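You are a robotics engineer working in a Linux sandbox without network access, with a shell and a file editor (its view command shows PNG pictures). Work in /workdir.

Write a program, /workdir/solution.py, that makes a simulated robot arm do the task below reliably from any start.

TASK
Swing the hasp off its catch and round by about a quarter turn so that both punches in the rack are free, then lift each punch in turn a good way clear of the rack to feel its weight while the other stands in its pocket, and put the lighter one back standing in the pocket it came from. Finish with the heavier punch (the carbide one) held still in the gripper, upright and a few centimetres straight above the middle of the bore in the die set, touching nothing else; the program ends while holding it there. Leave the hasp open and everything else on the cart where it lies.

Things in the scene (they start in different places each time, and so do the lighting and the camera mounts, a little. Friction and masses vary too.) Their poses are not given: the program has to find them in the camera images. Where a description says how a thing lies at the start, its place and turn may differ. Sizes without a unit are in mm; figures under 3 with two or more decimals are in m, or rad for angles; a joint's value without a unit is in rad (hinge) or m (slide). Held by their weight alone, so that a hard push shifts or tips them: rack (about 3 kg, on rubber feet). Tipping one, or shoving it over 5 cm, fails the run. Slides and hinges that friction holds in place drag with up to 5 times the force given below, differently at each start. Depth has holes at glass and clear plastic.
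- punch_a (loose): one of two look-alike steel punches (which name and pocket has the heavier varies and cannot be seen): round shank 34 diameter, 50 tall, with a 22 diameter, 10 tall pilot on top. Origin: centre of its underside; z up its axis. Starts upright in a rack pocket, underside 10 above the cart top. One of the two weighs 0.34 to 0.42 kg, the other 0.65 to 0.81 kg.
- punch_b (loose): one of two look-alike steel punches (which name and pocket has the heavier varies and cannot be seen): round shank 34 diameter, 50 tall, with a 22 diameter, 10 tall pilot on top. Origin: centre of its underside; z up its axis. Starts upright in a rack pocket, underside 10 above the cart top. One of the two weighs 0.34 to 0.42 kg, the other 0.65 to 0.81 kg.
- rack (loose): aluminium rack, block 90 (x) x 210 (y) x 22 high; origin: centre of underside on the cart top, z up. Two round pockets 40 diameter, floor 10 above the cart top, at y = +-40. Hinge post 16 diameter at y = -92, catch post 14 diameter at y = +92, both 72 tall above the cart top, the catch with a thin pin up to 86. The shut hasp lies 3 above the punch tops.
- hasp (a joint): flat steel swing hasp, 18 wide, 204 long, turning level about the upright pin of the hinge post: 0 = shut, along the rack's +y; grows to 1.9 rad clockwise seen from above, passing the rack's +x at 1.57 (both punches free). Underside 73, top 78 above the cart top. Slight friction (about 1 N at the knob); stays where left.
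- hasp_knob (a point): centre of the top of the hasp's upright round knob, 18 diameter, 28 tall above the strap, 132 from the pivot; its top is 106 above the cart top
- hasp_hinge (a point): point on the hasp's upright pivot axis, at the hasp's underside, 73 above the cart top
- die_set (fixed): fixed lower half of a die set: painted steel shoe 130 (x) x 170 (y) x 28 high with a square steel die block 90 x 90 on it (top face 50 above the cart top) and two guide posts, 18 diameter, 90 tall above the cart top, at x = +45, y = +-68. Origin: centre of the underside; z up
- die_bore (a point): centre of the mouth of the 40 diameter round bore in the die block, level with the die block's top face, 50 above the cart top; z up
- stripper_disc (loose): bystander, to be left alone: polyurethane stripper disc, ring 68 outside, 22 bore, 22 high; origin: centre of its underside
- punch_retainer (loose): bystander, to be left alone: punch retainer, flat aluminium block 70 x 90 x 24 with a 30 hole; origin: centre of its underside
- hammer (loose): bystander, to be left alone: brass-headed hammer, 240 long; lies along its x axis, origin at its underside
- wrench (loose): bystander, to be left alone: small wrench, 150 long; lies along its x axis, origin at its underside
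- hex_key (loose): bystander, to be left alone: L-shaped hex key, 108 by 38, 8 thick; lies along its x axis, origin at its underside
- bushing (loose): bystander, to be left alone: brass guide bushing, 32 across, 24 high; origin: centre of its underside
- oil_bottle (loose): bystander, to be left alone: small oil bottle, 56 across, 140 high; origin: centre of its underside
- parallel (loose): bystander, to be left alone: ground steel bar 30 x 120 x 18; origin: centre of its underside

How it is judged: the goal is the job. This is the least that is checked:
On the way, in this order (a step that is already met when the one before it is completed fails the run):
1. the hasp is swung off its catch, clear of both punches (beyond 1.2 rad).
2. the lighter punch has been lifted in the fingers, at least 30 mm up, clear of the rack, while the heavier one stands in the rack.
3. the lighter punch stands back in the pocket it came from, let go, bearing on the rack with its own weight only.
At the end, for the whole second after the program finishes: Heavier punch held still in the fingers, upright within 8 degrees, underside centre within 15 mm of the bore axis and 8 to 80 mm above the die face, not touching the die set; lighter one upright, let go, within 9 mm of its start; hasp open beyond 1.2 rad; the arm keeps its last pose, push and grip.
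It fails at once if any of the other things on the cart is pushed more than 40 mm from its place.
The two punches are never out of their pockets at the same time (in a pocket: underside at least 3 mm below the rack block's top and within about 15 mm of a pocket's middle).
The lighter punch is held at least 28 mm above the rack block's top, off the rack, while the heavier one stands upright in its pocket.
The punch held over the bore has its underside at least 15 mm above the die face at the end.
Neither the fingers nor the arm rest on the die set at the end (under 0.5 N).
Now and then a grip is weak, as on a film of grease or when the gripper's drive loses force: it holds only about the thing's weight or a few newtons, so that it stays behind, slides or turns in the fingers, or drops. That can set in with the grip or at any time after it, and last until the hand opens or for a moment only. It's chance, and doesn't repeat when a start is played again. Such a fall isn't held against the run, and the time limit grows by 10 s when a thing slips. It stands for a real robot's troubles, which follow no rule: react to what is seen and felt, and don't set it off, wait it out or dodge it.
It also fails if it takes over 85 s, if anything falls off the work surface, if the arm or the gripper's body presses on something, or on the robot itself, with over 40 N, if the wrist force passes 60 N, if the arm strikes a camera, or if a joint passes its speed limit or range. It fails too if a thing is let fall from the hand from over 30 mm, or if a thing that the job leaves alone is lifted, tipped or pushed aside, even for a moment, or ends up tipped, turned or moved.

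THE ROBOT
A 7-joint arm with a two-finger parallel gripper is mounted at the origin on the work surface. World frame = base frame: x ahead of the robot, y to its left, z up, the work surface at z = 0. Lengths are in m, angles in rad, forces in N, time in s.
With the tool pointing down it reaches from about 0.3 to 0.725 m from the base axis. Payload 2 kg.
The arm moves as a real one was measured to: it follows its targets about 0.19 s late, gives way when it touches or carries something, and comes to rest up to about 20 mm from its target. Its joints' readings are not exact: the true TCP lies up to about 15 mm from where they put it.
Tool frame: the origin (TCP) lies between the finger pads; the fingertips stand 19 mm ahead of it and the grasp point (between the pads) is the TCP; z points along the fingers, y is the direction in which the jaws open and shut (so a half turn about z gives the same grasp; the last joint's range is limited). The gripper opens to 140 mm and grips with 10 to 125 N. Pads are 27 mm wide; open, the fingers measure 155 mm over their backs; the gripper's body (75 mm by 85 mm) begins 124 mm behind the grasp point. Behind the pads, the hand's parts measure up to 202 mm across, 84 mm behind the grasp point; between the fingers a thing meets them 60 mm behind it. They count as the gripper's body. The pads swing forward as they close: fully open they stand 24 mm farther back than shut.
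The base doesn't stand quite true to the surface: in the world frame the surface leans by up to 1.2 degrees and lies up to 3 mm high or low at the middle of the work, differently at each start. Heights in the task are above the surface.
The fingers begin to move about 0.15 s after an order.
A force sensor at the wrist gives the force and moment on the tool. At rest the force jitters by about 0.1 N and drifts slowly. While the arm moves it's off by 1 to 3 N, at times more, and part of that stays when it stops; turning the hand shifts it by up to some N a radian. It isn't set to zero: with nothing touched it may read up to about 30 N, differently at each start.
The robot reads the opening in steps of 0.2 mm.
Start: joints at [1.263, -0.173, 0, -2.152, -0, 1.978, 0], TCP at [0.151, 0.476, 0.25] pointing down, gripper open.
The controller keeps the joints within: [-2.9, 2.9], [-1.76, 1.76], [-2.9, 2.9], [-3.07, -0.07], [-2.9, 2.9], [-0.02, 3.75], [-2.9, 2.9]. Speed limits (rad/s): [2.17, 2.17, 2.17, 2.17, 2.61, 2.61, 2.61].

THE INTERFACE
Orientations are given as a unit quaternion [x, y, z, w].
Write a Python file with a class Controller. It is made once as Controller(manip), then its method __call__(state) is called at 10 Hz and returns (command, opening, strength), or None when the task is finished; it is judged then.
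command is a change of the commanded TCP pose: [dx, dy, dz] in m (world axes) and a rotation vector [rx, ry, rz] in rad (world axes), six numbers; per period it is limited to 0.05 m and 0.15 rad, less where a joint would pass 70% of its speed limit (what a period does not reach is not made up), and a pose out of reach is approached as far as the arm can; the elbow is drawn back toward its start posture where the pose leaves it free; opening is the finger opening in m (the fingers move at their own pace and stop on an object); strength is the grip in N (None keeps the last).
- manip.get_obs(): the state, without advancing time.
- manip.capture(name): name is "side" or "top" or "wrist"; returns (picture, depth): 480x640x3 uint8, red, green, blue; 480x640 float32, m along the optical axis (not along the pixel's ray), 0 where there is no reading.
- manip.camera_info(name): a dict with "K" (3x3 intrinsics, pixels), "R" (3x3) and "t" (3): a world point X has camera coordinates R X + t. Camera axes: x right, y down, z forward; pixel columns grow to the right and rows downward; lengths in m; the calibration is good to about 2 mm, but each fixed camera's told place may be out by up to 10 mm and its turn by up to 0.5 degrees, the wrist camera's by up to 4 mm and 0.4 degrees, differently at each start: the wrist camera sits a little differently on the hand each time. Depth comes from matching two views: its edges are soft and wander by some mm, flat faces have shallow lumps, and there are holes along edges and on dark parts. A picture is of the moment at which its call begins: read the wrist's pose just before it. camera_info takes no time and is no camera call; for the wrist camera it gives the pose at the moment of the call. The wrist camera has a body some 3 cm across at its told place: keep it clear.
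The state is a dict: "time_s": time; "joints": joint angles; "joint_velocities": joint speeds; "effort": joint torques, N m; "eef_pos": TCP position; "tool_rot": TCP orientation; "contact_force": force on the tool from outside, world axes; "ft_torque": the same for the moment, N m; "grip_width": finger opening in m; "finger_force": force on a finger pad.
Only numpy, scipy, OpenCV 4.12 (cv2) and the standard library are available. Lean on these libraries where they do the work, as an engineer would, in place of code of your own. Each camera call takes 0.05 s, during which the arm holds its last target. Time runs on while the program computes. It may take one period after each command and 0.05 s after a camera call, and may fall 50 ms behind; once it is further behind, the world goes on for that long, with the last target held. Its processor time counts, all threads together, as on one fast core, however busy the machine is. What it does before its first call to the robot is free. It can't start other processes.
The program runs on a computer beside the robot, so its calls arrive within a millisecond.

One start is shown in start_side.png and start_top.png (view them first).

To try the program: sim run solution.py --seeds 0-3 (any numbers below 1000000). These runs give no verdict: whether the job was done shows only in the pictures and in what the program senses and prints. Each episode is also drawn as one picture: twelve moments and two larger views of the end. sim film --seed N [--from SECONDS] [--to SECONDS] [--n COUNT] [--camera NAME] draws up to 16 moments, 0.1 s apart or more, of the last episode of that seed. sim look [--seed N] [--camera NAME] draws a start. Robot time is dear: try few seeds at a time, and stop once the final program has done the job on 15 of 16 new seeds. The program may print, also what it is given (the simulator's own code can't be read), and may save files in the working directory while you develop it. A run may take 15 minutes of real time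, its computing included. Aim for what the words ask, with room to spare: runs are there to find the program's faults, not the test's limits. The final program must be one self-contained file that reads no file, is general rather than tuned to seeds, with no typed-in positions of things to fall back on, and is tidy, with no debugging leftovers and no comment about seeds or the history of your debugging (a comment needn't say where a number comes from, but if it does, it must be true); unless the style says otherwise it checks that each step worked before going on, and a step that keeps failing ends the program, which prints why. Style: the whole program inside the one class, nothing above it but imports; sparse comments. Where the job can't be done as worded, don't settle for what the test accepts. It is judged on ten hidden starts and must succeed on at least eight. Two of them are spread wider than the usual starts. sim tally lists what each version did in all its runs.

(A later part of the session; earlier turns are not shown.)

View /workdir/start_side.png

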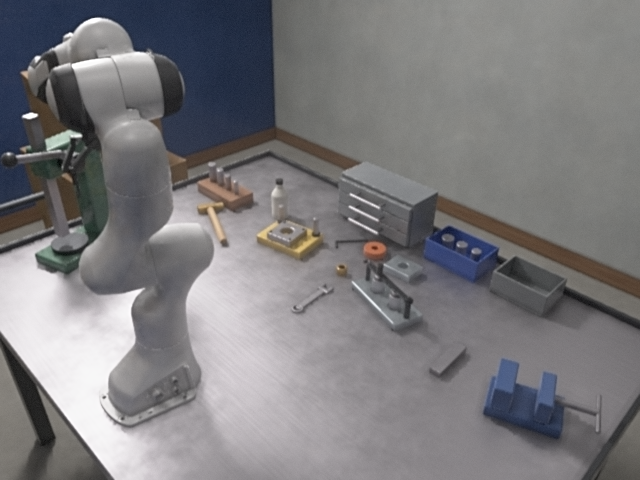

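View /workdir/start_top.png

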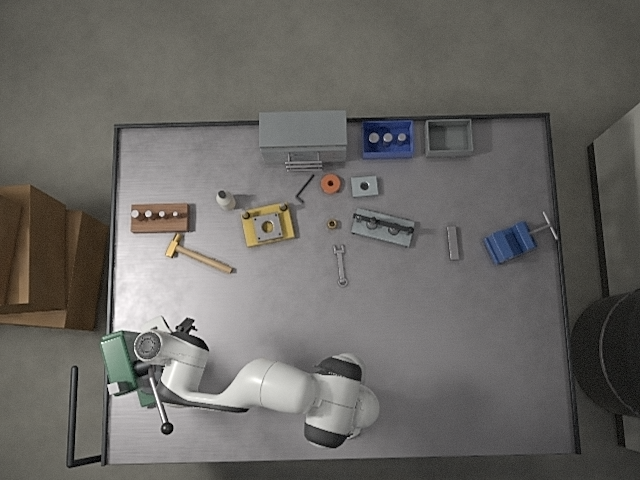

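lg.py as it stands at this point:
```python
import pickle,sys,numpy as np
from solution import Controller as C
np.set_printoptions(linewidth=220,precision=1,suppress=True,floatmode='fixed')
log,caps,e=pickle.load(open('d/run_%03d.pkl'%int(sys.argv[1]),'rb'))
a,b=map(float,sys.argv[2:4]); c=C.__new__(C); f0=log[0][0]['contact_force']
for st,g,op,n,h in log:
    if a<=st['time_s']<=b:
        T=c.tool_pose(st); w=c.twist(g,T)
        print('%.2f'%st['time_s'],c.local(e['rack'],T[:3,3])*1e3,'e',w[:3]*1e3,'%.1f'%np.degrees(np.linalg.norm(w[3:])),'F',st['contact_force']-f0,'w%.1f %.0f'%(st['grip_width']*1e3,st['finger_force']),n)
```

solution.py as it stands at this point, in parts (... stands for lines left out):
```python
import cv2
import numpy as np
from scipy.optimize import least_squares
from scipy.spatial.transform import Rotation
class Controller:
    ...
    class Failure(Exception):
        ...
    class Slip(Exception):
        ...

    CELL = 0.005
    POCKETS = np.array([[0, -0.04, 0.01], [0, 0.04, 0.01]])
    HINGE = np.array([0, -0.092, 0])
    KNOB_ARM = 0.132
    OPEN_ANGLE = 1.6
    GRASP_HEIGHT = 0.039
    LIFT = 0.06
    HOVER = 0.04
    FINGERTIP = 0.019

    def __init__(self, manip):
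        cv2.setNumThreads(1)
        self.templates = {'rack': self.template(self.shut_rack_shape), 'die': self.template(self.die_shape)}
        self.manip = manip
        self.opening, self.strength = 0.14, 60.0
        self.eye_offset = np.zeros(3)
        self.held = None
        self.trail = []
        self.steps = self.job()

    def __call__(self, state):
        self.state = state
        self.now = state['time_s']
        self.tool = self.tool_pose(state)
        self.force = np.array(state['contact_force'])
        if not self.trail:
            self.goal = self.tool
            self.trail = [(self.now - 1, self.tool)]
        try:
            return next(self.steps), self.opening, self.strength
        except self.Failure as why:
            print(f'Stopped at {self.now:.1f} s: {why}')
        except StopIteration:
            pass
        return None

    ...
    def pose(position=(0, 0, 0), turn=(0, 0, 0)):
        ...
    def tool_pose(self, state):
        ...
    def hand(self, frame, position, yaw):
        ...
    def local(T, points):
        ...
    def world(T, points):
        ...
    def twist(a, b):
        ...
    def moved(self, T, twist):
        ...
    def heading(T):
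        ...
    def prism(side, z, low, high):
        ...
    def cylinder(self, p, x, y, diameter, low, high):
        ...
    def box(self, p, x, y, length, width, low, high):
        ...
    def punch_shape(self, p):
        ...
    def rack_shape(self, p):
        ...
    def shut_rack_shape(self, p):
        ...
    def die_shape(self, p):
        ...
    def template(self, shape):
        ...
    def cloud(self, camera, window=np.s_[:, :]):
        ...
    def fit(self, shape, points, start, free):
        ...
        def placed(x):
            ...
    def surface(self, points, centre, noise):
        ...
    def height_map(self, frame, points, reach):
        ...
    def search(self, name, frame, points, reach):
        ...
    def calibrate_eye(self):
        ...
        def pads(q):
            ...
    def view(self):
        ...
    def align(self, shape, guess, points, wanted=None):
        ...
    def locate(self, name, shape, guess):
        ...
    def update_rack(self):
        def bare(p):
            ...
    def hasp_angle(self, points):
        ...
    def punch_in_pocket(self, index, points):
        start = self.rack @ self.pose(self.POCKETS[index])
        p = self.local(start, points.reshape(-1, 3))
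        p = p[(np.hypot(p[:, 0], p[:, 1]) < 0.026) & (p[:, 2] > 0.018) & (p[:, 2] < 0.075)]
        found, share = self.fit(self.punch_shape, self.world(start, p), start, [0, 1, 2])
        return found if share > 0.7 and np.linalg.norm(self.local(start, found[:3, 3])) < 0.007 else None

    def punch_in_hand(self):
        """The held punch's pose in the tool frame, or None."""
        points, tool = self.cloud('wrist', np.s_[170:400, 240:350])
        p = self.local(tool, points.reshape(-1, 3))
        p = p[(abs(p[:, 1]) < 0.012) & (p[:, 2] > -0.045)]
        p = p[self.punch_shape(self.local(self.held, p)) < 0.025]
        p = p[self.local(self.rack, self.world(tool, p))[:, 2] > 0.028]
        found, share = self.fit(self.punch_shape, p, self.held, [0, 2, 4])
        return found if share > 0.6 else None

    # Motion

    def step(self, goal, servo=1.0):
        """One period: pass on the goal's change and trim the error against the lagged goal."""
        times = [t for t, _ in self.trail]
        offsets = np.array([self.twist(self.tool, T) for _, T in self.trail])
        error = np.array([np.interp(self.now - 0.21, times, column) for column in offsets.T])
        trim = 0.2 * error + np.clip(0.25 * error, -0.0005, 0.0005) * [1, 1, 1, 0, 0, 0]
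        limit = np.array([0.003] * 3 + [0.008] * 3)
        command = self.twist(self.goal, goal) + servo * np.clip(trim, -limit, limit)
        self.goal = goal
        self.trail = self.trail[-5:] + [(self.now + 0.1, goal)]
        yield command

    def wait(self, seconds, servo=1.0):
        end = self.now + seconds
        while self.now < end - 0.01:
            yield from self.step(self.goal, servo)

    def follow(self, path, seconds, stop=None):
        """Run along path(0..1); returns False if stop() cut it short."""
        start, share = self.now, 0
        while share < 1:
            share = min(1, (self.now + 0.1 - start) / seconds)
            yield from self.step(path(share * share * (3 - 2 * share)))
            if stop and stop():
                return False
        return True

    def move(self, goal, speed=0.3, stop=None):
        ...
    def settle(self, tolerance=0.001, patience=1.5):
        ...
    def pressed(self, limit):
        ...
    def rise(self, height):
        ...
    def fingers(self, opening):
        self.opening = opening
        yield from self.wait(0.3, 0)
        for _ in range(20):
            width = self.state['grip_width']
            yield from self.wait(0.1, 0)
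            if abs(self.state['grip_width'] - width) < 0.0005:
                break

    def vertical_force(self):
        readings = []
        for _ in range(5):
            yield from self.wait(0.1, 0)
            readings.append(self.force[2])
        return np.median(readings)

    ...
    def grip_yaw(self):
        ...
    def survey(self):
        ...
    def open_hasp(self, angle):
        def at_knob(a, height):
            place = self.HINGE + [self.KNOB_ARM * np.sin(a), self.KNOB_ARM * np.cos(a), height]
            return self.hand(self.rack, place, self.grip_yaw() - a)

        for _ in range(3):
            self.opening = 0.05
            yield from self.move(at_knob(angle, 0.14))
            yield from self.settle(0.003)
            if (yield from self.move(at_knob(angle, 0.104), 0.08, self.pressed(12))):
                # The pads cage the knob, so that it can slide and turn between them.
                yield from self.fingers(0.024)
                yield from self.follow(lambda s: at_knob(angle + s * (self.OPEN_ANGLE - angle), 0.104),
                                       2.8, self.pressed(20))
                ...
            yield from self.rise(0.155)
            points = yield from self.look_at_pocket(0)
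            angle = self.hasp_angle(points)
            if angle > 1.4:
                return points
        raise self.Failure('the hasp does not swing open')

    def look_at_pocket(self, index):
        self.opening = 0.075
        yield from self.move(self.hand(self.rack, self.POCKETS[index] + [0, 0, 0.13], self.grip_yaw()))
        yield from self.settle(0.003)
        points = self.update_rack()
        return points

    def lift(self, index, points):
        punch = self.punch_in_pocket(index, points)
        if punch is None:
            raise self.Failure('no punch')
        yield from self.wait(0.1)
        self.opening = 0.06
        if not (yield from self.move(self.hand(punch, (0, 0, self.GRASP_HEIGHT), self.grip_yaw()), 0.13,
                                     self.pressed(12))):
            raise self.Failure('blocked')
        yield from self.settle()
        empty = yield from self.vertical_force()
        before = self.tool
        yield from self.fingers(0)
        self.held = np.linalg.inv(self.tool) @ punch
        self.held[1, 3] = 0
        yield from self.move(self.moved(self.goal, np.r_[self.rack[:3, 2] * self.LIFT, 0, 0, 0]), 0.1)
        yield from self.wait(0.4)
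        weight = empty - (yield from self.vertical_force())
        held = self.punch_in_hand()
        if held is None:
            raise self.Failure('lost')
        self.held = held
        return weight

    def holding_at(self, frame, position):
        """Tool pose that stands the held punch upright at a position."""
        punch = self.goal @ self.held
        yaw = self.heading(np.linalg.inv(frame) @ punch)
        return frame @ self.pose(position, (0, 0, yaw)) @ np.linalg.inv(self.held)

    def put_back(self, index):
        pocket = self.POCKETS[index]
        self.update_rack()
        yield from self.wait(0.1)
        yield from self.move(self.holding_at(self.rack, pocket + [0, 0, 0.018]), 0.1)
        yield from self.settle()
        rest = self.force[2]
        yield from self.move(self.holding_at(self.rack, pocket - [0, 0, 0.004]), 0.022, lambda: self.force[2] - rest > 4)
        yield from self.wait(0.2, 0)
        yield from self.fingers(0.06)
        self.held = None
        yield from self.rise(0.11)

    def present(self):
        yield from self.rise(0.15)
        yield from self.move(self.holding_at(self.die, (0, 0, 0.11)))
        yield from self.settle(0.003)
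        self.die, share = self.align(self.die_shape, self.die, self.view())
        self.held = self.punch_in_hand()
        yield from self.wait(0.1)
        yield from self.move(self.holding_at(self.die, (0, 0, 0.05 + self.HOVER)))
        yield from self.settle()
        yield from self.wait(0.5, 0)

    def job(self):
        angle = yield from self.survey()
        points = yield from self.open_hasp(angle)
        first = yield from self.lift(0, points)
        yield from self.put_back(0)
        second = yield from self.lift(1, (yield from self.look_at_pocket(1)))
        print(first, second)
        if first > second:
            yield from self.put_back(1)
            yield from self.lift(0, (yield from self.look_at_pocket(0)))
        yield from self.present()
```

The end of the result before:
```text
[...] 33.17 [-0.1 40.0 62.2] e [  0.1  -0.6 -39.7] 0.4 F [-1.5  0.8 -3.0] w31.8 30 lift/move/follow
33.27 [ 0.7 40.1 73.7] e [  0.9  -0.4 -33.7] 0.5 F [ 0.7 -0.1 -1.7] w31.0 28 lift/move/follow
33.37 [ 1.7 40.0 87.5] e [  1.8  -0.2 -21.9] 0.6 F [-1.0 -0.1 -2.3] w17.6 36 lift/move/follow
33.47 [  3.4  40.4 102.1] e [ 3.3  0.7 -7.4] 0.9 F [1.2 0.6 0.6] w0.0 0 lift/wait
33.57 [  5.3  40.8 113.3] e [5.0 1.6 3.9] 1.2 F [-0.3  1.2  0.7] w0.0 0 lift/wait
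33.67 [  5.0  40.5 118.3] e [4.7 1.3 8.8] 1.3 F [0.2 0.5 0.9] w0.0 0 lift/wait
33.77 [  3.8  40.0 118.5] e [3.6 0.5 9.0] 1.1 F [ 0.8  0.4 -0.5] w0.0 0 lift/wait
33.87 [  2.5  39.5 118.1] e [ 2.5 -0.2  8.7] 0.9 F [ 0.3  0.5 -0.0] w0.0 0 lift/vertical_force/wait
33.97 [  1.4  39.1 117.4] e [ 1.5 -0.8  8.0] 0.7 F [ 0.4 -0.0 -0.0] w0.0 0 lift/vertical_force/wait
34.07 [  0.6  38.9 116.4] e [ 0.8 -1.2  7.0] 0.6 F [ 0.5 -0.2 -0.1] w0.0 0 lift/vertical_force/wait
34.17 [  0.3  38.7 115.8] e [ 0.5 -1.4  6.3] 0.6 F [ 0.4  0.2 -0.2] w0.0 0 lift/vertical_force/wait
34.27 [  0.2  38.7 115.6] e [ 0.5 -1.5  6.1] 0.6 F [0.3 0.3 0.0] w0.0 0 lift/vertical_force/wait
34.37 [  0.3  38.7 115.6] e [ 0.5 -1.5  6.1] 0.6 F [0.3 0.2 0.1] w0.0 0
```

```bash
cd /workdir; cat > ident.py <<'E'
import pickle,numpy as np
from scipy.spatial.transform import Rotation as Rot
from scipy.optimize import least_squares
np.set_printoptions(linewidth=200,precision=2,suppress=True)
DH=[(0,.333,0),(0,0,-1),(0,.316,1),(.0825,0,1),(-.0825,.384,-1),(0,0,1),(.088,0,1)]
def jac(q,tcp):
    T=np.eye(4);c=[]
    for (a,d,al),t in zip(DH,q):
        A=np.eye(4);A[:3,:3]=Rot.from_euler('XZ',[al*np.pi/2,t]).as_matrix();A[:3,3]=[a,-np.sin(al*np.pi/2)*d,np.cos(al*np.pi/2)*d];T=T@A
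        c.append(np.r_[np.cross(T[:3,2],tcp-T[:3,3]),T[:3,2]])
    return np.array(c).T,T
log,_=pickle.load(open('d/probe_0.pkl','rb'))
t=np.array([l[0]['time_s'] for l in log]);q=np.array([l[0]['joints'] for l in log]);v=np.array([l[0]['joint_velocities'] for l in log]);tau=np.array([l[0]['effort'] for l in log])
J=np.array([jac(l[0]['joints'],l[0]['eef_pos'])[0] for l in log])
T=jac(q[0],log[0][0]['eef_pos'])[1];print((log[0][0]['eef_pos']-T[:3,3])@T[:3,:3]*1e3)
e=np.array([np.r_[p-s['eef_pos'],(Rot.from_quat(r)*Rot.from_quat(s['tool_rot']).inv()).as_rotvec()] for s,p,r in log])
for k in list(range(130,len(t),3)):
    print('%.1f'%t[k],e[k]*1e3,(q[k]-q[130])*1e3,tau[k])
E
python3 ident.py; python3 lg.py 2 15 38 | awk 'NR%2'
```

```text
[ -0.    -0.   331.87]
13.3 [  8.85   1.42   1.52   1.94  -6.18 -11.72] [0. 0. 0. 0. 0. 0. 0.] [  0.73 -27.7   -1.27  25.58   0.34   3.34   0.37]
13.7 [  9.27   1.15   1.44   0.33  -6.32 -11.14] [ 14.61   2.4  -15.3    2.64  -0.02  -0.03  -0.02] [  0.73 -27.89  -1.16  25.55   0.24   3.33   0.35]
13.9 [  8.48   0.76   1.57  -1.1   -6.78 -10.79] [ 28.51   5.23 -29.59   5.33  -0.    -0.02   0.01] [  0.74 -28.12  -1.12  25.56   0.19   3.31   0.37]
14.2 [  8.59   0.47   1.64  -1.95  -7.27 -10.75] [ 41.21   5.59 -42.02   5.46  -0.    -0.08   0.36] [  0.73 -28.16  -1.1   25.56   0.14   3.32   0.36]
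14.6 [  8.79   0.26   1.58  -2.78  -7.34 -10.59] [ 52.61   5.64 -53.33   5.52  -0.05   0.03   0.67] [  0.72 -28.19  -1.08  25.57   0.11   3.31   0.37]
14.8 [  9.84   0.04   1.49  -3.78  -7.39 -10.18] [ 62.59   7.02 -63.63   7.2    0.01  -0.05   0.77] [  0.72 -28.26  -1.05  25.58   0.03   3.31   0.36]
15.2 [ 8.86 -0.15  1.62 -4.74 -7.6  -9.43] [ 71.16  10.57 -73.03  10.81  -0.03  -0.07   0.77] [  0.76 -28.52  -0.98  25.56  -0.     3.28   0.34]
15.4 [ 8.72 -0.39  1.69 -5.31 -7.84 -9.59] [ 79.33  11.38 -81.06  11.51  -0.05  -0.04   0.78] [  0.73 -28.54  -0.98  25.57  -0.03   3.28   0.37]
15.8 [ 8.73 -0.5   1.64 -5.81 -7.92 -9.63] [ 86.57  11.33 -88.27  11.54  -0.04  -0.06   0.79] [  0.73 -28.56  -0.96  25.57  -0.05   3.28   0.37]
16.1 [ 9.83 -0.62  1.6  -6.38 -7.95 -9.51] [ 92.98  11.83 -94.8   12.14   0.03  -0.02   0.76] [  0.7  -28.54  -0.98  25.6   -0.09   3.29   0.36]
16.4 [ 9.18 -0.76  1.55 -7.15 -7.66 -8.66] [  98.34   15.14 -101.06   15.98    0.01   -0.04    0.77] [  0.77 -28.75  -0.91  25.55  -0.12   3.26   0.34]
16.6 [ 8.75 -0.94  1.75 -7.49 -8.   -8.57] [ 103.41   16.93 -106.25   17.52    0.     -0.03    0.76] [  0.73 -28.83  -0.92  25.58  -0.13   3.25   0.35]
16.9 [ 8.76 -1.07  1.7  -7.82 -8.01 -8.67] [ 108.06   16.91 -110.79   17.6     0.04   -0.04    0.76] [  0.74 -28.83  -0.91  25.57  -0.15   3.25   0.35]
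17.2 [ 8.07 -1.13  1.69 -8.02 -8.06 -8.8 ] [ 112.19   16.91 -114.85   17.6    -0.03   -0.04    0.74] [  0.75 -28.87  -0.89  25.51  -0.15   3.24   0.36]
17.6 [ 6.93 -1.56  1.68 -8.24 -8.11 -9.16] [ 116.29   16.92 -118.13   17.61   -0.01   -0.01    1.2 ] [  0.73 -29.03  -0.9   25.25  -0.15   3.19   0.36]
17.9 [ 7.05 -1.86  1.69 -8.41 -8.22 -9.22] [ 119.94   16.93 -121.22   17.61   -0.     -0.04    1.71] [  0.72 -29.06  -0.9   25.22  -0.16   3.2    0.37]
18.1 [ 6.99 -1.81  1.67 -8.49 -8.16 -9.19] [ 122.86   16.94 -124.26   17.65   -0.17    0.01    1.72] [  0.73 -29.06  -0.88  25.22  -0.17   3.2    0.37]
18.4 [ 6.82 -1.85  1.69 -8.56 -8.22 -9.17] [ 125.64   16.96 -126.96   17.61   -0.27    0.03    1.87] [  0.74 -29.07  -0.87  25.21  -0.16   3.19   0.37]
18.8 [ 5.36 -2.1   1.67 -8.54 -8.29 -9.17] [ 128.3    16.9  -129.06   17.6    -0.43   -0.1     2.52] [  0.75 -29.23  -0.85  24.96  -0.16   3.15   0.36]
19.1 [ 5.3  -2.55  1.69 -8.52 -8.25 -9.26] [ 131.01   16.95 -130.81   17.59   -0.6     0.      3.51] [  0.71 -29.28  -0.9   24.86  -0.17   3.13   0.36]
19.4 [ 5.29 -2.49  1.68 -8.51 -8.26 -9.17] [ 132.94   16.92 -132.84   17.59   -0.76   -0.04    3.59] [  0.74 -29.29  -0.86  24.86  -0.16   3.13   0.36]
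19.6 [ 5.29 -2.51  1.66 -8.52 -8.25 -9.24] [ 134.77   16.91 -134.62   17.62   -0.89   -0.07    3.66] [  0.73 -29.28  -0.86  24.86  -0.16   3.14   0.37]
19.9 [ 4.03 -2.59  1.67 -8.52 -8.23 -9.15] [ 136.49   16.91 -136.14   17.58   -1.01   -0.01    4.02] [  0.75 -29.38  -0.83  24.7   -0.17   3.11   0.37]
20.2 [ 3.52 -3.1   1.68 -8.48 -8.26 -9.25] [ 138.48   16.95 -137.05   17.62   -1.11   -0.04    5.06] [  0.71 -29.5   -0.88  24.5   -0.18   3.07   0.36]
20.6 [ 3.53 -3.16  1.66 -8.51 -8.2  -9.16] [ 139.9    16.91 -138.33   17.59   -1.2     0.02    5.34] [  0.72 -29.49  -0.85  24.51  -0.16   3.08   0.36]
20.9 [ 3.54 -3.14  1.68 -8.5  -8.26 -9.17] [ 141.1    16.94 -139.56   17.58   -1.27   -0.01    5.34] [  0.73 -29.5   -0.84  24.51  -0.16   3.08   0.36]
21.1 [ 3.6  -1.53  1.66 -8.5  -8.26 -9.13] [ 142.35   16.92 -140.49   17.61   -1.36   -0.05    5.76] [  0.85 -29.46  -0.72  24.57  -0.15   3.09   0.37]
21.4 [ 4.57 -0.82  1.67 -8.46 -8.29 -9.07] [ 147.68   16.93 -140.51   17.61   -1.35   -0.02   11.11] [  0.68 -29.32  -0.64  24.82  -0.15   3.13   0.36]
21.8 [ 5.2  -2.43  1.68 -8.42 -8.32 -9.18] [ 151.08   16.96 -140.51   17.61   -1.36   -0.     14.41] [  0.66 -29.3   -0.77  24.85  -0.16   3.13   0.37]
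22.1 [ 5.21 -2.43  1.68 -8.37 -8.32 -9.17] [ 151.09   16.95 -140.48   17.6    -1.42   -0.03   14.49] [  0.71 -29.29  -0.82  24.85  -0.16   3.13   0.36]
22.4 [ 5.2  -2.96  1.66 -8.37 -8.28 -9.14] [ 151.25   16.92 -140.62   17.63   -1.45   -0.05   14.56] [  0.69 -29.31  -0.88  24.84  -0.17   3.12   0.36]
22.6 [ 4.6  -5.33  1.67 -7.82 -8.1  -6.71] [ 151.49   16.91 -143.84   17.58   -2.41   -0.05   14.57] [  0.54 -29.45  -0.9   24.6   -0.17   3.09   0.23]
22.9 [ 3.67 -3.5   1.66 -7.35 -7.86 -2.68] [ 151.5    16.93 -148.47   17.62   -3.42   -0.04   14.57] [  0.63 -29.52  -0.73  24.5   -0.16   3.08   0.18]
23.2 [ 3.67 -3.44  1.68 -7.39 -7.93 -2.55] [ 151.49   16.94 -148.6    17.6    -3.36   -0.05   14.52] [  0.62 -29.51  -0.78  24.51  -0.16   3.08   0.18]
23.6 [ 3.62 -3.44  1.66 -7.39 -7.83 -2.54] [ 151.5    16.96 -148.63   17.65   -3.41    0.     14.54] [  0.62 -29.51  -0.8   24.51  -0.17   3.08   0.19]
23.9 [ 2.32 -3.91 31.34 -8.12 -5.4  -2.8 ] [ 151.52   15.51 -148.6    22.85   -3.63   -4.11   14.51] [  0.7  -33.11  -0.76  27.31  -0.12   2.52   0.17]
24.1 [ -0.53  -5.18  14.3  -10.41   0.92  -3.71] [ 151.49  -18.2  -148.58   76.29   -3.72  -84.54   14.5 ] [  0.63 -28.71  -0.89  24.88  -0.1    2.33   0.2 ]
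24.4 [  0.23  -4.92   4.08 -11.59   4.35  -3.81] [ 151.5   -33.02 -148.63   85.87   -3.73 -105.31   14.6 ] [  0.63 -28.83  -0.93  25.7   -0.09   2.44   0.19]
24.8 [  0.48  -4.7    4.19 -11.25   3.48  -3.67] [ 151.5   -32.99 -148.84   85.83   -3.77 -106.18   14.55] [  0.64 -28.84  -0.91  25.72  -0.09   2.46   0.18]
25.1 [  0.55  -4.66 -13.27 -11.16   3.22  -3.63] [ 151.53  -32.86 -148.9    85.69   -3.77 -106.17   14.56] [  0.64 -26.89  -0.94  23.79  -0.1    2.76   0.2 ]
25.4 [  5.11  -2.63 -20.33  -5.72 -11.73  -2.67] [ 151.5    -9.14 -149.25   48.48   -3.71  -61.17   14.55] [  0.66 -28.26  -0.86  24.45  -0.13   3.61   0.19]
25.6 [  6.29  -1.98   2.31  -1.78 -21.58  -2.42] [ 151.45   21.8  -149.22   24.98   -4.18  -17.33   14.56] [  0.72 -30.25  -0.78  24.6   -0.13   3.64   0.18]
25.9 [  5.66  -2.3    2.14  -2.54 -19.68  -2.51] [ 151.53   21.85 -149.16   25.05   -4.11  -15.3    14.56] [  0.72 -30.13  -0.78  24.53  -0.14   3.61   0.18]
15.03 [  1.0 -43.3 139.7] e [ 2.5 -0.9  1.0] 3.9 F [-0.7 -0.7  0.2] w75.1 0 open_hasp/look_at_pocket/move/follow
15.23 [ -2.7 -41.9 139.9] e [-1.0  1.0  1.1] 1.2 F [-0.2  0.0  0.2] w75.1 0 open_hasp/look_at_pocket/settle
15.43 [ -2.8 -42.9 139.8] e [-1.3  0.0  1.0] 0.5 F [ 0.2 -0.1  0.3] w75.1 0 lift/wait
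15.68 [ -2.5 -42.9 139.9] e [-1.0 -0.1  9.8] 0.4 F [0.2 0.2 0.4] w75.1 0 lift/move/follow
15.88 [ -2.4 -42.3 137.8] e [-0.8 -0.1 28.6] 0.6 F [0.2 0.3 1.1] w60.1 0 lift/move/follow
16.08 [ -2.9 -41.7 123.6] e [-1.2 -0.0 40.0] 0.8 F [-0.2  0.5  0.9] w60.1 0 lift/move/follow
16.28 [ -3.4 -41.4  97.7] e [-1.6 -0.3 36.9] 0.7 F [ 0.6 -0.2  0.4] w60.1 0 lift/move/follow
16.48 [ -3.3 -41.5  70.6] e [-1.3 -0.8 22.2] 0.6 F [ 0.1 -1.0 -0.2] w60.1 0 lift/move/follow
16.68 [ -2.4 -41.4  52.1] e [-0.4 -1.1  4.3] 0.7 F [-0.6 -0.1 -1.1] w60.1 0 lift/settle
16.88 [ -2.0 -41.0  47.3] e [ 0.1 -0.7 -0.5] 0.6 F [-0.3 -0.5  0.4] w60.1 0 lift/vertical_force/wait
17.08 [ -1.2 -40.7  47.5] e [ 1.0 -0.6 -0.3] 0.4 F [-0.0  0.0 -0.0] w60.1 0 lift/vertical_force/wait
17.28 [ -1.1 -40.7  47.5] e [ 1.1 -0.6 -0.3] 0.4 F [-0.2 -0.3 -0.1] w60.1 0 lift/vertical_force/wait
17.48 [ -1.1 -40.7  47.5] e [ 1.1 -0.5 -0.3] 0.4 F [-0.0 -0.2 -0.2] w60.1 0 lift/fingers/wait
17.68 [ -0.5 -40.9  48.3] e [ 1.7 -0.9  0.5] 0.3 F [ 1.4 -1.6 -1.7] w31.0 59 lift/fingers/wait
17.88 [ -0.6 -40.8  47.9] e [ 1.6 -0.8 -7.4] 0.4 F [-0.5  0.0  0.7] w31.0 60 lift/move/follow
18.08 [ -0.6 -40.8  48.0] e [  1.7  -0.9 -24.8] 0.3 F [ 0.2 -0.1 -2.8] w31.0 60 lift/move/follow
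18.28 [  0.4 -41.2  52.1] e [  2.6  -1.6 -40.1] 0.3 F [ 0.6  0.1 -4.1] w31.0 59 lift/move/follow
18.48 [ -0.9 -40.7  70.8] e [  1.4  -0.9 -35.0] 0.3 F [ 0.8  0.6 -4.5] w31.0 59 lift/move/follow
18.68 [ -1.9 -40.3  96.0] e [  0.3  -0.2 -11.8] 0.4 F [ 0.9 -0.0 -2.4] w31.0 59 lift/wait
18.88 [ -3.6 -39.6 110.5] e [-1.4  0.8  2.7] 0.5 F [ 0.3  0.0 -3.3] w31.0 59 lift/wait
19.08 [ -5.0 -39.1 111.8] e [-2.7  1.6  4.0] 0.3 F [-0.0 -0.1 -3.9] w31.0 59 lift/vertical_force/wait
19.28 [ -5.2 -38.9 111.7] e [-3.0  1.8  3.9] 0.3 F [-0.2  0.2 -3.7] w31.0 59 lift/vertical_force/wait
19.48 [ -5.2 -38.9 111.8] e [-2.9  1.8  3.9] 0.3 F [-0.1  0.2 -3.7] w31.0 59 lift/vertical_force/wait
19.78 [ -5.3 -38.9 111.7] e [-2.9  1.8  6.7] 0.5 F [-0.1  0.2 -3.6] w31.0 59 put_back/move/follow
19.98 [ -5.7 -38.8 110.6] e [-2.7  1.8 22.3] 1.4 F [ 0.0 -0.1 -3.2] w31.0 59 put_back/move/follow
20.18 [ -8.1 -37.7 100.7] e [-4.3  3.1 30.1] 1.5 F [ 0.2  0.6 -2.8] w31.0 59 put_back/move/follow
20.38 [ -9.4 -37.8  81.3] e [-5.3  3.0 15.3] 0.6 F [ 0.3 -0.1 -4.0] w31.0 59 put_back/move/follow
20.58 [ -5.9 -39.9  65.4] e [-2.1  0.3 -0.5] 0.8 F [ 0.1  0.1 -5.2] w31.0 59 put_back/settle
20.78 [ -1.3 -42.1  62.2] e [ 2.1 -2.6 -3.7] 0.6 F [ 0.2  0.1 -3.9] w31.0 59 put_back/settle
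20.98 [  1.1 -42.5  63.6] e [ 4.4 -3.4 -2.2] 0.3 F [ 0.2 -0.1 -3.3] w31.0 59 put_back/settle
21.18 [  1.4 -42.0  63.6] e [ 4.8 -2.9 -2.2] 0.3 F [-0.2  0.3 -3.5] w31.0 59 put_back/settle
21.38 [  1.9 -41.9  64.4] e [ 5.3 -2.9 -1.4] 0.2 F [ 0.1  0.2 -3.8] w31.0 59 put_back/settle
21.58 [  1.1 -41.4  66.4] e [ 4.6 -2.2  0.6] 0.1 F [-0.1 -0.3 -3.6] w31.0 59 put_back/settle
21.78 [ -2.6 -39.8  67.5] e [ 1.2 -0.0  1.6] 0.1 F [ 0.1 -0.4 -3.5] w31.0 59 put_back/settle
21.98 [ -6.1 -38.3  67.3] e [-2.1  1.9  1.6] 0.2 F [ 0.3 -0.6 -3.5] w31.0 59 put_back/move/follow
22.18 [ -6.8 -38.0  66.4] e [-2.7  2.3  2.7] 0.1 F [ 0.1 -0.1 -3.3] w31.0 59 put_back/move/follow
22.38 [ -5.8 -38.4  66.5] e [-1.8  1.8  6.2] 0.1 F [ 0.6 -0.4 -3.1] w31.0 59 put_back/move/follow
22.58 [ -4.8 -38.8  66.2] e [-0.9  1.3 10.1] 0.3 F [ 0.2 -0.8 -3.3] w31.0 59 put_back/move/follow
22.78 [ -4.0 -39.1  61.9] e [-0.1  0.9 10.2] 0.4 F [-0.7 -0.2 -2.6] w31.0 59 put_back/move/follow
22.98 [ -2.9 -39.4  54.9] e [0.9 0.4 7.1] 0.4 F [-0.2 -0.5 -3.5] w31.0 60 put_back/move/follow
23.18 [ -2.8 -39.3  48.2] e [1.0 0.4 2.0] 0.3 F [-2.6  0.8 12.9] w31.0 61 put_back/wait
23.38 [ -2.5 -39.5  48.4] e [1.4 0.2 2.2] 0.3 F [-0.4  0.3  0.5] w31.0 60 put_back/fingers/wait
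23.58 [ -2.6 -39.5  48.2] e [1.3 0.2 2.0] 0.3 F [ 0.0 -0.1  0.1] w41.0 0 put_back/fingers/wait
23.78 [ -2.4 -39.6  48.2] e [ 1.5  0.1 -3.3] 0.3 F [-0.2 -0.0  0.3] w60.1 0 put_back/rise/move/follow
23.98 [ -2.3 -39.6  48.3] e [  1.7  -0.2 -32.6] 0.4 F [-0.6 -0.1 -0.0] w60.1 0 put_back/rise/move/follow
24.18 [  1.7 -41.4  57.4] e [  5.4  -2.7 -49.2] 0.8 F [ 0.9  0.1 -0.8] w60.1 0 put_back/rise/move/follow
24.38 [  3.0 -42.8  86.1] e [  5.4  -9.0 -24.3] 0.7 F [-0.4 -0.4  0.4] w60.1 0 look_at_pocket/move/follow
24.58 [  0.1 -42.1 108.4] e [ -2.7 -37.5 -13.1] 0.7 F [-0.2 -1.0  0.3] w70.0 0 look_at_pocket/move/follow
24.78 [ -1.4 -28.8 118.7] e [ -8.2 -57.6 -15.3] 1.7 F [ 0.3 -0.9 -0.3] w75.1 0 look_at_pocket/move/follow
24.98 [  0.1   7.8 128.8] e [ -3.1 -32.8  -9.6] 1.7 F [ 0.2  1.6 -0.1] w75.1 0 look_at_pocket/move/follow
25.18 [ -2.0  37.0 137.3] e [-0.7 -3.6 -1.3] 1.1 F [ 1.1  1.7 -0.3] w75.1 0 look_at_pocket/settle
25.38 [ -7.6  41.5 139.0] e [-5.6  1.8  0.4] 0.8 F [-0.5 -0.4 -0.2] w75.1 0 look_at_pocket/settle
25.58 [ -8.8  41.7 138.7] e [-6.7  2.1  0.1] 0.5 F [ 0.1 -0.2  0.3] w75.1 0 look_at_pocket/settle
25.78 [ -9.1  40.5 138.7] e [-7.2  1.0  0.1] 0.6 F [ 0.1 -0.1  0.1] w75.1 0 look_at_pocket/settle
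25.98 [ -9.2  39.8 138.7] e [-7.5  0.3  0.1] 0.6 F [ 0.1 -0.3  0.1] w75.1 0 look_at_pocket/settle
26.18 [ -8.2  39.9 139.5] e [-6.4  0.3  0.9] 0.6 F [-0.2 -0.5 -0.1] w75.1 0 look_at_pocket/settle
26.38 [ -5.6  40.7 140.8] e [-3.7  0.7  2.2] 0.4 F [-0.4 -0.3 -0.1] w75.1 0 look_at_pocket/settle
26.58 [ -2.9  41.1 140.0] e [-1.0  0.7  1.4] 0.3 F [-0.1 -0.7 -0.5] w75.1 0 lift/wait
26.83 [ -0.5  41.0 137.5] e [1.1 0.2 7.7] 0.2 F [-0.1 -0.4  0.3] w75.1 0 lift/move/follow
27.03 [  1.0  40.4 134.5] e [ 1.9 -0.4 25.8] 0.2 F [-0.5 -0.0  0.4] w60.1 0 lift/move/follow
27.23 [  3.6  39.9 122.8] e [ 3.8 -1.1 39.8] 0.2 F [ 0.8 -0.9 -0.5] w60.1 0 lift/move/follow
27.43 [ 2.2 40.8 98.7] e [ 2.1  0.1 38.0] 0.2 F [-1.6 -0.3  0.4] w60.1 0 lift/move/follow
27.63 [-0.7 42.3 71.8] e [-0.6  1.9 22.2] 0.4 F [-0.1 -0.7 -1.3] w60.1 0 lift/move/follow
27.83 [-2.2 42.6 53.1] e [-2.0  2.3  3.8] 0.5 F [-0.9 -0.7 -0.8] w60.1 0 lift/settle
28.03 [-1.5 41.6 48.4] e [-1.4  1.3 -1.0] 0.5 F [ 0.2 -0.2 -0.4] w60.1 0 lift/settle
28.23 [-0.4 41.1 48.7] e [-0.4  0.6 -0.6] 0.5 F [ 0.3 -0.1  0.3] w60.1 0 lift/settle
28.43 [ 0.1 41.3 48.8] e [ 0.1  0.7 -0.5] 0.5 F [ 0.2 -0.1  0.1] w60.1 0 lift/vertical_force/wait
28.63 [ 0.2 41.5 48.8] e [ 0.2  0.9 -0.5] 0.5 F [ 0.3 -0.1  0.0] w60.1 0 lift/vertical_force/wait
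28.83 [ 0.2 41.4 48.8] e [ 0.2  0.8 -0.5] 0.5 F [ 0.3 -0.1  0.1] w60.1 0 lift/fingers/wait
29.03 [ 0.2 41.4 48.8] e [ 0.2  0.8 -0.5] 0.5 F [ 0.2 -0.2 -0.2] w50.1 0 lift/fingers/wait
29.23 [ 0.9 41.2 49.3] e [ 0.9  0.5 -2.1] 0.5 F [-1.0  0.2  1.4] w31.0 60 lift/move/follow
29.43 [ 0.9 41.2 49.2] e [  0.9   0.4 -15.7] 0.5 F [-1.1  0.2  1.4] w31.0 60 lift/move/follow
29.63 [ 1.1 41.2 49.5] e [  1.2   0.3 -34.8] 0.5 F [ 0.2 -0.5 -6.9] w31.0 59 lift/move/follow
29.83 [-0.1 41.6 56.0] e [  0.2   0.8 -45.7] 0.6 F [-0.4 -0.3 -9.0] w31.0 59 lift/move/follow
30.03 [ 2.2 40.7 79.0] e [  2.2  -0.3 -30.4] 0.5 F [ 0.1 -1.1 -7.2] w31.0 59 lift/move/follow
30.23 [  3.1  39.9 101.4] e [ 2.9 -1.2 -7.9] 0.3 F [-0.1  0.4 -5.9] w31.0 59 lift/wait
30.43 [  1.0  40.0 110.9] e [ 0.8 -0.7  1.6] 0.2 F [-0.1 -0.1 -6.7] w31.0 59 lift/wait
30.63 [ -0.4  40.5 112.1] e [-0.6  0.1  2.7] 0.1 F [-0.4 -0.1 -7.2] w31.0 59 lift/vertical_force/wait
30.83 [ -0.7  40.7 112.0] e [-0.8  0.3  2.7] 0.1 F [-0.1 -0.0 -7.2] w31.0 59 lift/vertical_force/wait
31.03 [ -0.7  40.6 112.0] e [-0.8  0.2 -2.5] 0.1 F [-0.0 -0.1 -7.1] w31.0 59 present/rise/move/follow
31.28 [ -1.1  40.8 112.2] e [ -0.9   0.2 -32.6] 0.1 F [ 0.5 -0.4 -8.1] w31.0 59 present/rise/move/follow
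31.48 [ -2.5  41.1 126.0] e [ -2.4   0.8 -24.0] 0.5 F [-0.4  0.4 -8.1] w31.0 59 present/rise/move/follow
31.68 [  1.2  40.2 148.2] e [  0.1 -14.6  -2.0] 0.3 F [ 0.4 -0.9 -5.4] w31.0 59 present/move/follow
31.88 [  0.8  44.0 154.3] e [ -2.1 -47.6   3.8] 0.8 F [-0.4 -0.9 -7.0] w31.0 59 present/move/follow
32.08 [  0.5  66.1 153.7] e [ -2.3 -77.6   2.6] 1.3 F [-0.0 -2.4 -7.6] w31.0 59 present/move/follow
32.28 [ -2.0 113.3 151.5] e [ -1.2 -89.6  -0.4] 1.6 F [ 1.1 -0.8 -7.0] w31.0 59 present/move/follow
32.48 [ -9.4 175.2 151.1] e [ -2.8 -85.3  -1.9] 1.4 F [ 0.2 -0.3 -6.9] w31.0 59 present/move/follow
32.68 [-19.3 233.9 152.9] e [ -6.7 -75.2  -0.9] 1.2 F [-0.2 -0.1 -7.1] w31.0 59 present/move/follow
32.88 [-30.1 280.8 153.4] e [-12.2 -60.1  -1.0] 1.1 F [-1.3  1.0 -8.6] w31.0 59 present/move/follow
33.08 [-35.5 314.6 156.8] e [-12.9 -34.8   2.0] 1.4 F [-1.5  0.7 -7.4] w31.0 59 present/move/follow
33.28 [-33.4 336.0 158.6] e [ -7.6 -13.9   3.7] 1.2 F [ 0.1  1.1 -7.4] w31.0 59 present/settle
33.48 [-29.1 344.9 155.6] e [-1.9 -5.8  0.8] 0.7 F [ 0.3  0.2 -6.6] w31.0 59 present/settle
33.68 [-25.9 350.1 152.4] e [ 2.1 -1.2 -2.4] 0.5 F [-0.2 -0.3 -7.3] w31.0 59 present/settle
33.88 [-25.3 354.2 151.8] e [ 3.3  2.8 -3.0] 0.7 F [-0.3 -0.1 -7.3] w31.0 59 present/settle
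34.08 [-26.4 356.1 153.0] e [ 2.5  4.8 -1.9] 0.8 F [ 0.4  0.2 -6.8] w31.0 59 present/settle
34.28 [-27.0 355.7 153.1] e [ 1.8  4.6 -1.7] 1.0 F [ 0.4 -0.0 -6.8] w31.0 59 present/settle
34.48 [-26.8 353.8 153.6] e [ 1.8  2.7 -1.2] 0.9 F [ 0.2 -0.1 -7.5] w31.0 59 present/settle
34.68 [-26.2 351.8 155.7] e [2.0 0.6 0.9] 0.6 F [-0.1 -0.1 -7.5] w31.0 59 present/wait
34.98 [-26.1 351.0 158.3] e [ 3.1 -1.5 17.2] 0.2 F [ 0.1  0.2 -6.9] w31.0 59 present/move/follow
35.18 [-31.9 349.4 153.3] e [-2.4 -2.8 18.1] 0.5 F [ 0.4  0.2 -7.2] w31.0 59 present/move/follow
35.38 [-39.3 348.1 142.3] e [-9.9 -3.0  7.1] 0.9 F [-0.9  0.6 -6.9] w31.0 59 present/settle
35.58 [-38.2 349.6 137.8] e [-8.6 -1.7  2.6] 0.6 F [-0.4  0.1 -7.1] w31.0 59 present/settle
35.78 [-34.5 351.3 135.0] e [-4.6 -0.6 -0.2] 0.2 F [ 0.7  0.1 -6.4] w31.0 59 present/settle
35.98 [-32.7 352.0 132.1] e [-2.7 -0.2 -3.0] 0.1 F [ 0.3  0.0 -7.1] w31.0 59 present/settle
36.18 [-31.3 352.2 131.9] e [-1.2 -0.2 -3.2] 0.1 F [-0.2  0.5 -7.1] w31.0 59 present/settle
36.38 [-28.0 353.4 134.2] e [ 2.1  0.4 -0.9] 0.4 F [-0.3  0.2 -7.1] w31.0 59 present/settle
36.58 [-26.1 354.2 135.8] e [4.1 1.0 0.7] 0.6 F [ 0.1  0.0 -6.9] w31.0 59 present/settle
36.78 [-26.1 354.4 135.9] e [4.2 1.2 0.8] 0.7 F [-0.1 -0.1 -7.0] w31.0 59 present/wait
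36.98 [-26.0 354.3 136.0] e [4.3 1.1 0.9] 0.7 F [-0.1 -0.1 -7.0] w31.0 59 present/wait
37.18 [-26.0 354.2 136.0] e [4.2 1.0 0.8] 0.7 F [ 0.1 -0.2 -7.0] w31.0 59 present/wait
```

```bash
cd /workdir; python3 - <<'E'
s=open('solution.py').read()
s=s.replace("self.trail = []","self.goal = None\n        self.sent = []")
s=s.replace("""        if not self.trail:
            self.goal = self.tool
            self.trail = [(self.now - 1, self.tool)]
""","""        if self.goal is None:
            self.goal = self.tool
""")
s=s.replace("LIFT = 0.06","LIFT = 0.055")
a=s.index("    def punch_in_hand"); b=s.index("    def wait(")
s=s[:a]+'''    def punch_in_hand(self):
        """The held punch's pose in the tool frame, or None."""
        points, tool = self.cloud('wrist', np.s_[170:420, 240:350])
        p = self.local(tool, points.reshape(-1, 3))
        p = p[(abs(p[:, 0]) < 0.05) & (abs(p[:, 1]) < 0.012) & (abs(p[:, 2]) < 0.045)]
        p = p[self.local(self.rack, self.world(tool, p))[:, 2] > 0.028]
        for slide in (0, 0.012, 0.024):
            found, share = self.fit(self.punch_shape, p, self.held @ self.pose((0, 0, -slide)), [0, 2, 4])
            if share > 0.75:
                return found
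        return None

    # Motion

    def step(self, goal, servo=True):
        """One period: pass on the goal's change and trim the error that earlier commands will not remove."""
        command = self.twist(self.goal, goal)
        if servo:
            error = self.twist(self.tool, self.goal)
            for when, sent in self.sent:
                error -= sent * np.interp(self.now - when, [0.1, 0.2, 0.3, 0.4], [0.95, 0.72, 0.28, 0])
            command[:3] += np.clip(0.7 * error[:3], -0.003, 0.003)
            # Chasing small turn errors against the wrist's friction would disturb the position.
            command[3:] += np.clip(0.4 * (error[3:] - np.clip(error[3:], -0.012, 0.012)), -0.01, 0.01)
        self.goal = goal
        self.sent = self.sent[-3:] + [(self.now, command)]
        yield command
        if self.clasp and self.slipping():
            raise self.Slip('the grip gave way')

    def slipping(self):
        width, force = self.clasp
        return abs(self.state['grip_width'] - width) > 0.0007 or self.state['finger_force'] < 0.7 * force

'''+s[b:]
s=s.replace("servo=1.0","servo=True").replace("self.wait(0.3, 0)","self.wait(0.3, False)").replace("self.wait(0.1, 0)","self.wait(0.1, False)")
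s=s.replace("        self.held = None\n        self.goal","        self.held = self.clasp = None\n        self.goal")
a=s.index("    def look_at_pocket")
s=s[:a]+'''    def look_at_pocket(self, index):
        self.opening = 0.075
        yield from self.rise(0.11)
        yield from self.move(self.hand(self.rack, self.POCKETS[index] + [0, 0, 0.125], self.grip_yaw()))
        yield from self.settle(0.005)
        return self.update_rack()

    def grasp(self, punch):
        """Grip along the punch's y axis; returns the wrist's vertical force with the hand still empty."""
        self.opening = 0.06
        if not (yield from self.move(self.hand(punch, (0, 0, self.GRASP_HEIGHT), 0), 0.12, self.pressed(12))):
            raise self.Slip('the fingers met something')
        yield from self.settle(0.0015, 1.0)
        empty = yield from self.vertical_force()
        yield from self.fingers(0)
        if not 0.027 < self.state['grip_width'] < 0.038:
            raise self.Slip('the fingers missed the punch')
        self.held = np.linalg.inv(self.hand(np.eye(4), (0, 0, self.GRASP_HEIGHT), 0))
        self.held[[0, 2], 3] = self.local(self.tool, punch[:3, 3])[[0, 2]]
        self.clasp = self.state['grip_width'], self.state['finger_force']
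        return empty

    def check_hold(self):
        found = self.punch_in_hand()
        if found is None:
            raise self.Slip('the punch is not in the fingers')
        change = self.twist(self.held, found)
        self.held = found
        if np.linalg.norm(change[:3]) > 0.005 or np.linalg.norm(change[3:]) > 0.07:
            raise self.Slip('the punch moved in the fingers')

    def weigh(self, index, punch):
        empty = yield from self.grasp(punch @ self.pose(turn=(0, 0, self.grip_yaw())))
        yield from self.move(self.holding_at(self.rack, self.POCKETS[index] + [0, 0, self.LIFT]), 0.09)
        yield from self.wait(0.5)
        weight = empty - (yield from self.vertical_force())
        self.check_hold()
        return weight

    def holding_at(self, frame, position):
        """Tool pose that stands the held punch upright at a position."""
        yaw = self.heading(np.linalg.inv(frame) @ self.goal @ self.held)
        return frame @ self.pose(position, (0, 0, yaw)) @ np.linalg.inv(self.held)

    def underside(self, frame):
        return self.local(frame, (self.tool @ self.held)[:3, 3])

    def release(self):
        self.held = self.clasp = None
        yield from self.fingers(0.06)

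    def put_back(self, index):
        pocket = self.POCKETS[index]
        yield from self.move(self.holding_at(self.rack, pocket + [0, 0, 0.018]), 0.08)
        yield from self.settle(0.0012)
        rest = self.force[2]
        yield from self.move(self.holding_at(self.rack, pocket + [0, 0, 0.003]), 0.025, lambda: self.force[2] - rest > 4)
        while self.force[2] - rest < 3 and self.local(self.rack, (self.goal @ self.held)[:3, 3])[2] > 0:
            yield from self.step(self.moved(self.goal, np.r_[self.rack[:3, 2] * -0.0008, 0, 0, 0]))
        print('   down', self.now, self.underside(self.rack) * 1e3)
        yield from self.release()

    def present(self):
        yield from self.rise(0.14)
        yield from self.move(self.holding_at(self.die, (0, 0, 0.105)))
        yield from self.settle(0.006, 0.6)
        die, share = self.align(self.die_shape, self.die, self.view())
        print('   die', share, self.twist(self.die, die) * 1e3)
        self.die = die
        yield from self.wait(0.1)
        yield from self.move(self.holding_at(self.die, (0, 0, 0.05 + self.HOVER)), 0.06)
        yield from self.settle(0.002)
        yield from self.wait(0.4, False)
        self.check_hold()
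        print('   end', self.underside(self.die) * 1e3)

    def job(self):
        angle = yield from self.survey()
        points = yield from self.open_hasp(angle)
        weights = [None, None]
        for _ in range(8):
            index = weights.index(None) if None in weights else int(np.argmax(weights))
            if points is None:
                points = yield from self.look_at_pocket(index)
            punch, points = self.punch_in_pocket(index, points), None
            if punch is None:
                raise self.Failure('no punch')
            yield from self.wait(0.1)
            try:
                weights[index] = yield from self.weigh(index, punch)
                print('   weights', weights)
                if None not in weights and index == np.argmax(weights):
                    yield from self.present()
                    return
                yield from self.put_back(index)
            except self.Slip as why:
                print('SLIP', self.now, why)
                self.clasp = None
                if self.held is not None:
                    for _ in range(8):
                        self.punch_in_hand()
                        yield from self.wait(0.1, False)
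                    if self.punch_in_hand() is not None and self.state['grip_width'] > 0.02:
                        self.held = self.punch_in_hand()
                        yield from self.move(self.holding_at(self.rack, (*self.POCKETS[index][:2], self.underside(self.rack)[2])))
                        yield from self.put_back(index)
                yield from self.release()
'''
open('solution.py','w').write(s)
E
cat solution.py dev_tail.py > dev.py; sim run dev.py --seeds 3-8
```

```text
seed 3: ran (53.57 s, 0.32 s of it while the program computed)
  peaks (forces smoothed over 0.04 s; joint_speed as a share of its limit): {'wrist_N': 8.89, 'joint_speed': 0.42}
  printed:
      7.3 hasp 0.037
      18.1 hasp 1.563
      18.1 pocket 0 [ -0.1 -39.7  10.4] rack [557.4 213.9   4.3] 6.7
      23.2 hand (array([ 2.6, -0. , 39.6]), array([0.3, 0. ]))
       weights [np.float64(7.546501542715067), None]
       down 26.7667 [ -2.66580837 -40.07433912  10.53147453]
      30.0 pocket 1 [ 0.1 40.  10.4] rack [558.9 215.4   5.6] 6.7
      34.5 hand (array([ 2.5, -0. , 38.9]), array([-0.4,  0. ]))
       weights [np.float64(7.546501542715067), np.float64(3.7686320586858155)]
       down 38.6667 [-1.55634411 39.42466508 10.38566484]
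      41.9 pocket 0 [ -0.5 -42.4  10.4] rack [557.4 214.4   4.6] 6.7
      47.0 hand (array([ 1.8, -0. , 39. ]), array([-0.6,  0. ]))
       weights [np.float64(7.6198635331858275), np.float64(3.7686320586858155)]
       die 0.7148659626320065 [ 0.31469278  4.00631536  0.48935093  4.93179353 -0.6761077   4.1195882 ]
      52.2 hand (array([ 1.9, -0. , 39. ]), array([-0.9,  0. ]))
       end [ 0.41879357  0.60714922 90.11662664]
    d/run_007.pkl end 52.2
seed 4: ran (37.13 s, 0.33 s of it while the program computed)
  peaks (forces smoothed over 0.04 s; joint_speed as a share of its limit): {'wrist_N': 18.48, 'joint_speed': 0.52}
  printed:
      6.9 hasp 0.049
      16.3 hasp 1.561
      16.3 pocket 0 [ -0.  -40.   10.3] rack [ 601.7 -222.7    3.3] -11.3
      21.2 hand (array([ 4.4, -0. , 39.1]), array([-0.4,  0. ]))
       weights [np.float64(3.7690232899284393), None]
       down 25.2833 [ -1.08217256 -40.05659877  10.73218933]
      28.5 pocket 1 [-0.2 40.2 10.4] rack [ 604.6 -222.2    5. ] -11.1
    SLIP 32.2333 the grip gave way
      32.2 hand None
      32.4 hand (array([ 3. , -0. , 66.7]), array([-0.7,  0. ]))
      32.5 hand None
      32.7 hand None
      32.8 hand None
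      33.0 hand None
      33.1 hand None
      33.3 hand None
      33.4 hand None
      35.8 pocket 1 None rack [ 604.4 -222.3    5. ] -11.3
    Stopped at 35.8 s: no punch
    d/run_006.pkl end 35.8
seed 5: ran (51.77 s, 0.32 s of it while the program computed)
  peaks (forces smoothed over 0.04 s; joint_speed as a share of its limit): {'wrist_N': 10.09, 'joint_speed': 0.49}
  printed:
      7.7 hasp 0.026
      17.6 hasp 1.565
      17.6 pocket 0 [  0.  -39.5  10.6] rack [485.8 172.1   2.1] -22.5
      21.8 hand (array([ 1.4, -0. , 38. ]), array([0.1, 0. ]))
       weights [np.float64(7.582719882153924), None]
       down 25.6667 [ -0.98122294 -40.6208383   10.85236405]
      28.9 pocket 1 [-0.1 40.3 10.5] rack [487.5 172.3   2.7] -22.5
      33.8 hand (array([ 0.9, -0. , 38.1]), array([-0.5,  0. ]))
       weights [np.float64(7.582719882153924), np.float64(3.5624518054456535)]
       down 37.7667 [-0.87539476 39.35915037 10.82918905]
      40.8 pocket 0 [  1.8 -42.2  10.6] rack [486.  172.5   2.2] -22.4
      45.1 hand (array([ 1.7, -0. , 39.3]), array([-0.7,  0. ]))
       weights [np.float64(7.3586475625485255), np.float64(3.5624518054456535)]
       die 0.7417624521072796 [ 1.40292659  2.70115379  0.39618503  0.87015526 -1.71513551  1.9113145 ]
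      50.4 hand (array([ 2. , -0. , 39.4]), array([-0.8,  0. ]))
       end [4.62586733e-02 2.30142638e+00 8.86706608e+01]
    d/run_005.pkl end 50.4
seed 6: ran (37.47 s, 0.32 s of it while the program computed)
  peaks (forces smoothed over 0.04 s; joint_speed as a share of its limit): {'wrist_N': 9.3, 'joint_speed': 0.67}
  printed:
      6.0 hasp 0.009
      16.2 hasp 1.586
      16.2 pocket 0 [ -0.2 -39.8  10.3] rack [ 472.  -127.3    8.9] 12.7
      20.5 hand (array([ 2.6, -0. , 39.5]), array([0.7, 0. ]))
       weights [np.float64(3.3592268295464343), None]
       down 24.0667 [ -2.03553333 -38.94590028  10.15057936]
      27.1 pocket 1 [ 0.1 40.  10.2] rack [ 474.5 -125.7   10.4] 12.6
      31.4 hand (array([ 2.3, -0. , 39.7]), array([0.1, 0. ]))
       weights [np.float64(3.3592268295464343), np.float64(7.317377242356116)]
       die 0.710204081632653 [-1.84618673  3.30006365 -0.14249591  4.51623004  0.59471094  5.91510985]
      36.1 hand (array([ 1.9, -0. , 39.8]), array([0.4, 0. ]))
       end [ 1.63087194 -2.22360227 88.72722772]
    d/run_004.pkl end 36.1
seed 7: ran (58.46 s, 0.41 s of it while the program computed)
  peaks (forces smoothed over 0.04 s; joint_speed as a share of its limit): {'wrist_N': 8.91, 'joint_speed': 0.42}
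  printed:
      7.5 hasp 0.043
      17.5 hasp 1.566
      17.5 pocket 0 [ -0.1 -39.6  10.2] rack [493.1 258.8   9.8] -22.0
      21.9 hand (array([ 1.1, -0. , 38.9]), array([0.4, 0. ]))
       weights [np.float64(7.1604012002571), None]
       down 25.4083 [ -1.99267143 -41.04846646  10.23572234]
      28.1 pocket 1 [ 0.2 39.8 10.3] rack [495.2 259.4  10. ] -22.0
    SLIP 31.4583 the grip gave way
      31.5 hand None
      31.6 hand None
      31.8 hand None
      31.9 hand None
      32.1 hand None
      32.2 hand None
      32.4 hand None
      32.5 hand None
      32.7 hand None
      35.1 pocket 1 [-1.9 40.1 10.2] rack [495.2 259.5  10.1] -22.1
      40.3 hand (array([ 0.6, -0. , 38.7]), array([-0.6,  0. ]))
       weights [np.float64(7.1604012002571), np.float64(3.982525842592891)]
       down 43.9083 [-1.51990145 37.74050569 10.10926504]
      46.8 pocket 0 [  1.2 -42.4  10.2] rack [493.2 259.3  10. ] -22.0
      52.0 hand (array([ 1.7, -0. , 39.1]), array([-0.7,  0. ]))
       weights [np.float64(7.0780018711994686), np.float64(3.982525842592891)]
       die 0.7966666666666666 [0.07282809 3.44635141 0.17032192 2.34071561 1.16460955 9.89381533]
      57.1 hand (array([ 2. , -0. , 39.2]), array([-1.1,  0. ]))
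       end [ 0.48444807  2.09393398 88.69176925]
    d/run_009.pkl end 57.1
seed 8: ran (48.58 s, 0.33 s of it while the program computed)
  peaks (forces smoothed over 0.04 s; joint_speed as a share of its limit): {'wrist_N': 8.66, 'joint_speed': 0.69}
  printed:
      5.8 hasp 0.023
      15.2 hasp 1.589
      15.2 pocket 0 [ -0.1 -39.6  10.3] rack [ 440.2 -275.4    5. ] 9.3
      19.5 hand (array([ 2.8, -0. , 39.7]), array([0.2, 0. ]))
       weights [np.float64(7.419098455427912), None]
       down 23.575 [ -0.81673239 -38.84785047  10.25067841]
      26.6 pocket 1 [ 0.  40.4 10.2] rack [ 442.3 -274.5    6.4] 9.3
      30.9 hand (array([ 2.6, -0. , 39.7]), array([-0.1,  0. ]))
       weights [np.float64(7.419098455427912), np.float64(4.093983313238363)]
       down 34.975 [-0.76948665 40.57644118 10.07626993]
      37.6 pocket 0 [ -2.4 -41.6  10.2] rack [ 440.5 -275.2    5.1] 9.2
      42.7 hand (array([ 3.3, -0. , 39.1]), array([-0.1,  0. ]))
       weights [np.float64(7.368468416021983), np.float64(4.093983313238363)]
       die 0.7121346324180691 [-2.7010141   0.99632325  0.33540597 -3.70748816  3.95257426 12.40667184]
      47.2 hand (array([ 3.3, -0. , 39.1]), array([-0.3,  0. ]))
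       end [ 1.15116837  0.86001771 89.33775561]
    d/run_008.pkl end 47.2
seed 3 drawn, picture: /workdir/pics/film_10_3.png
seed 4 drawn, picture: /workdir/pics/film_10_4.png
seed 5 drawn, picture: /workdir/pics/film_10_5.png
seed 6 drawn, picture: /workdir/pics/film_10_6.png
seed 7 drawn, picture: /workdir/pics/film_10_7.png
seed 8 drawn, picture: /workdir/pics/film_10_8.png
6 run
```

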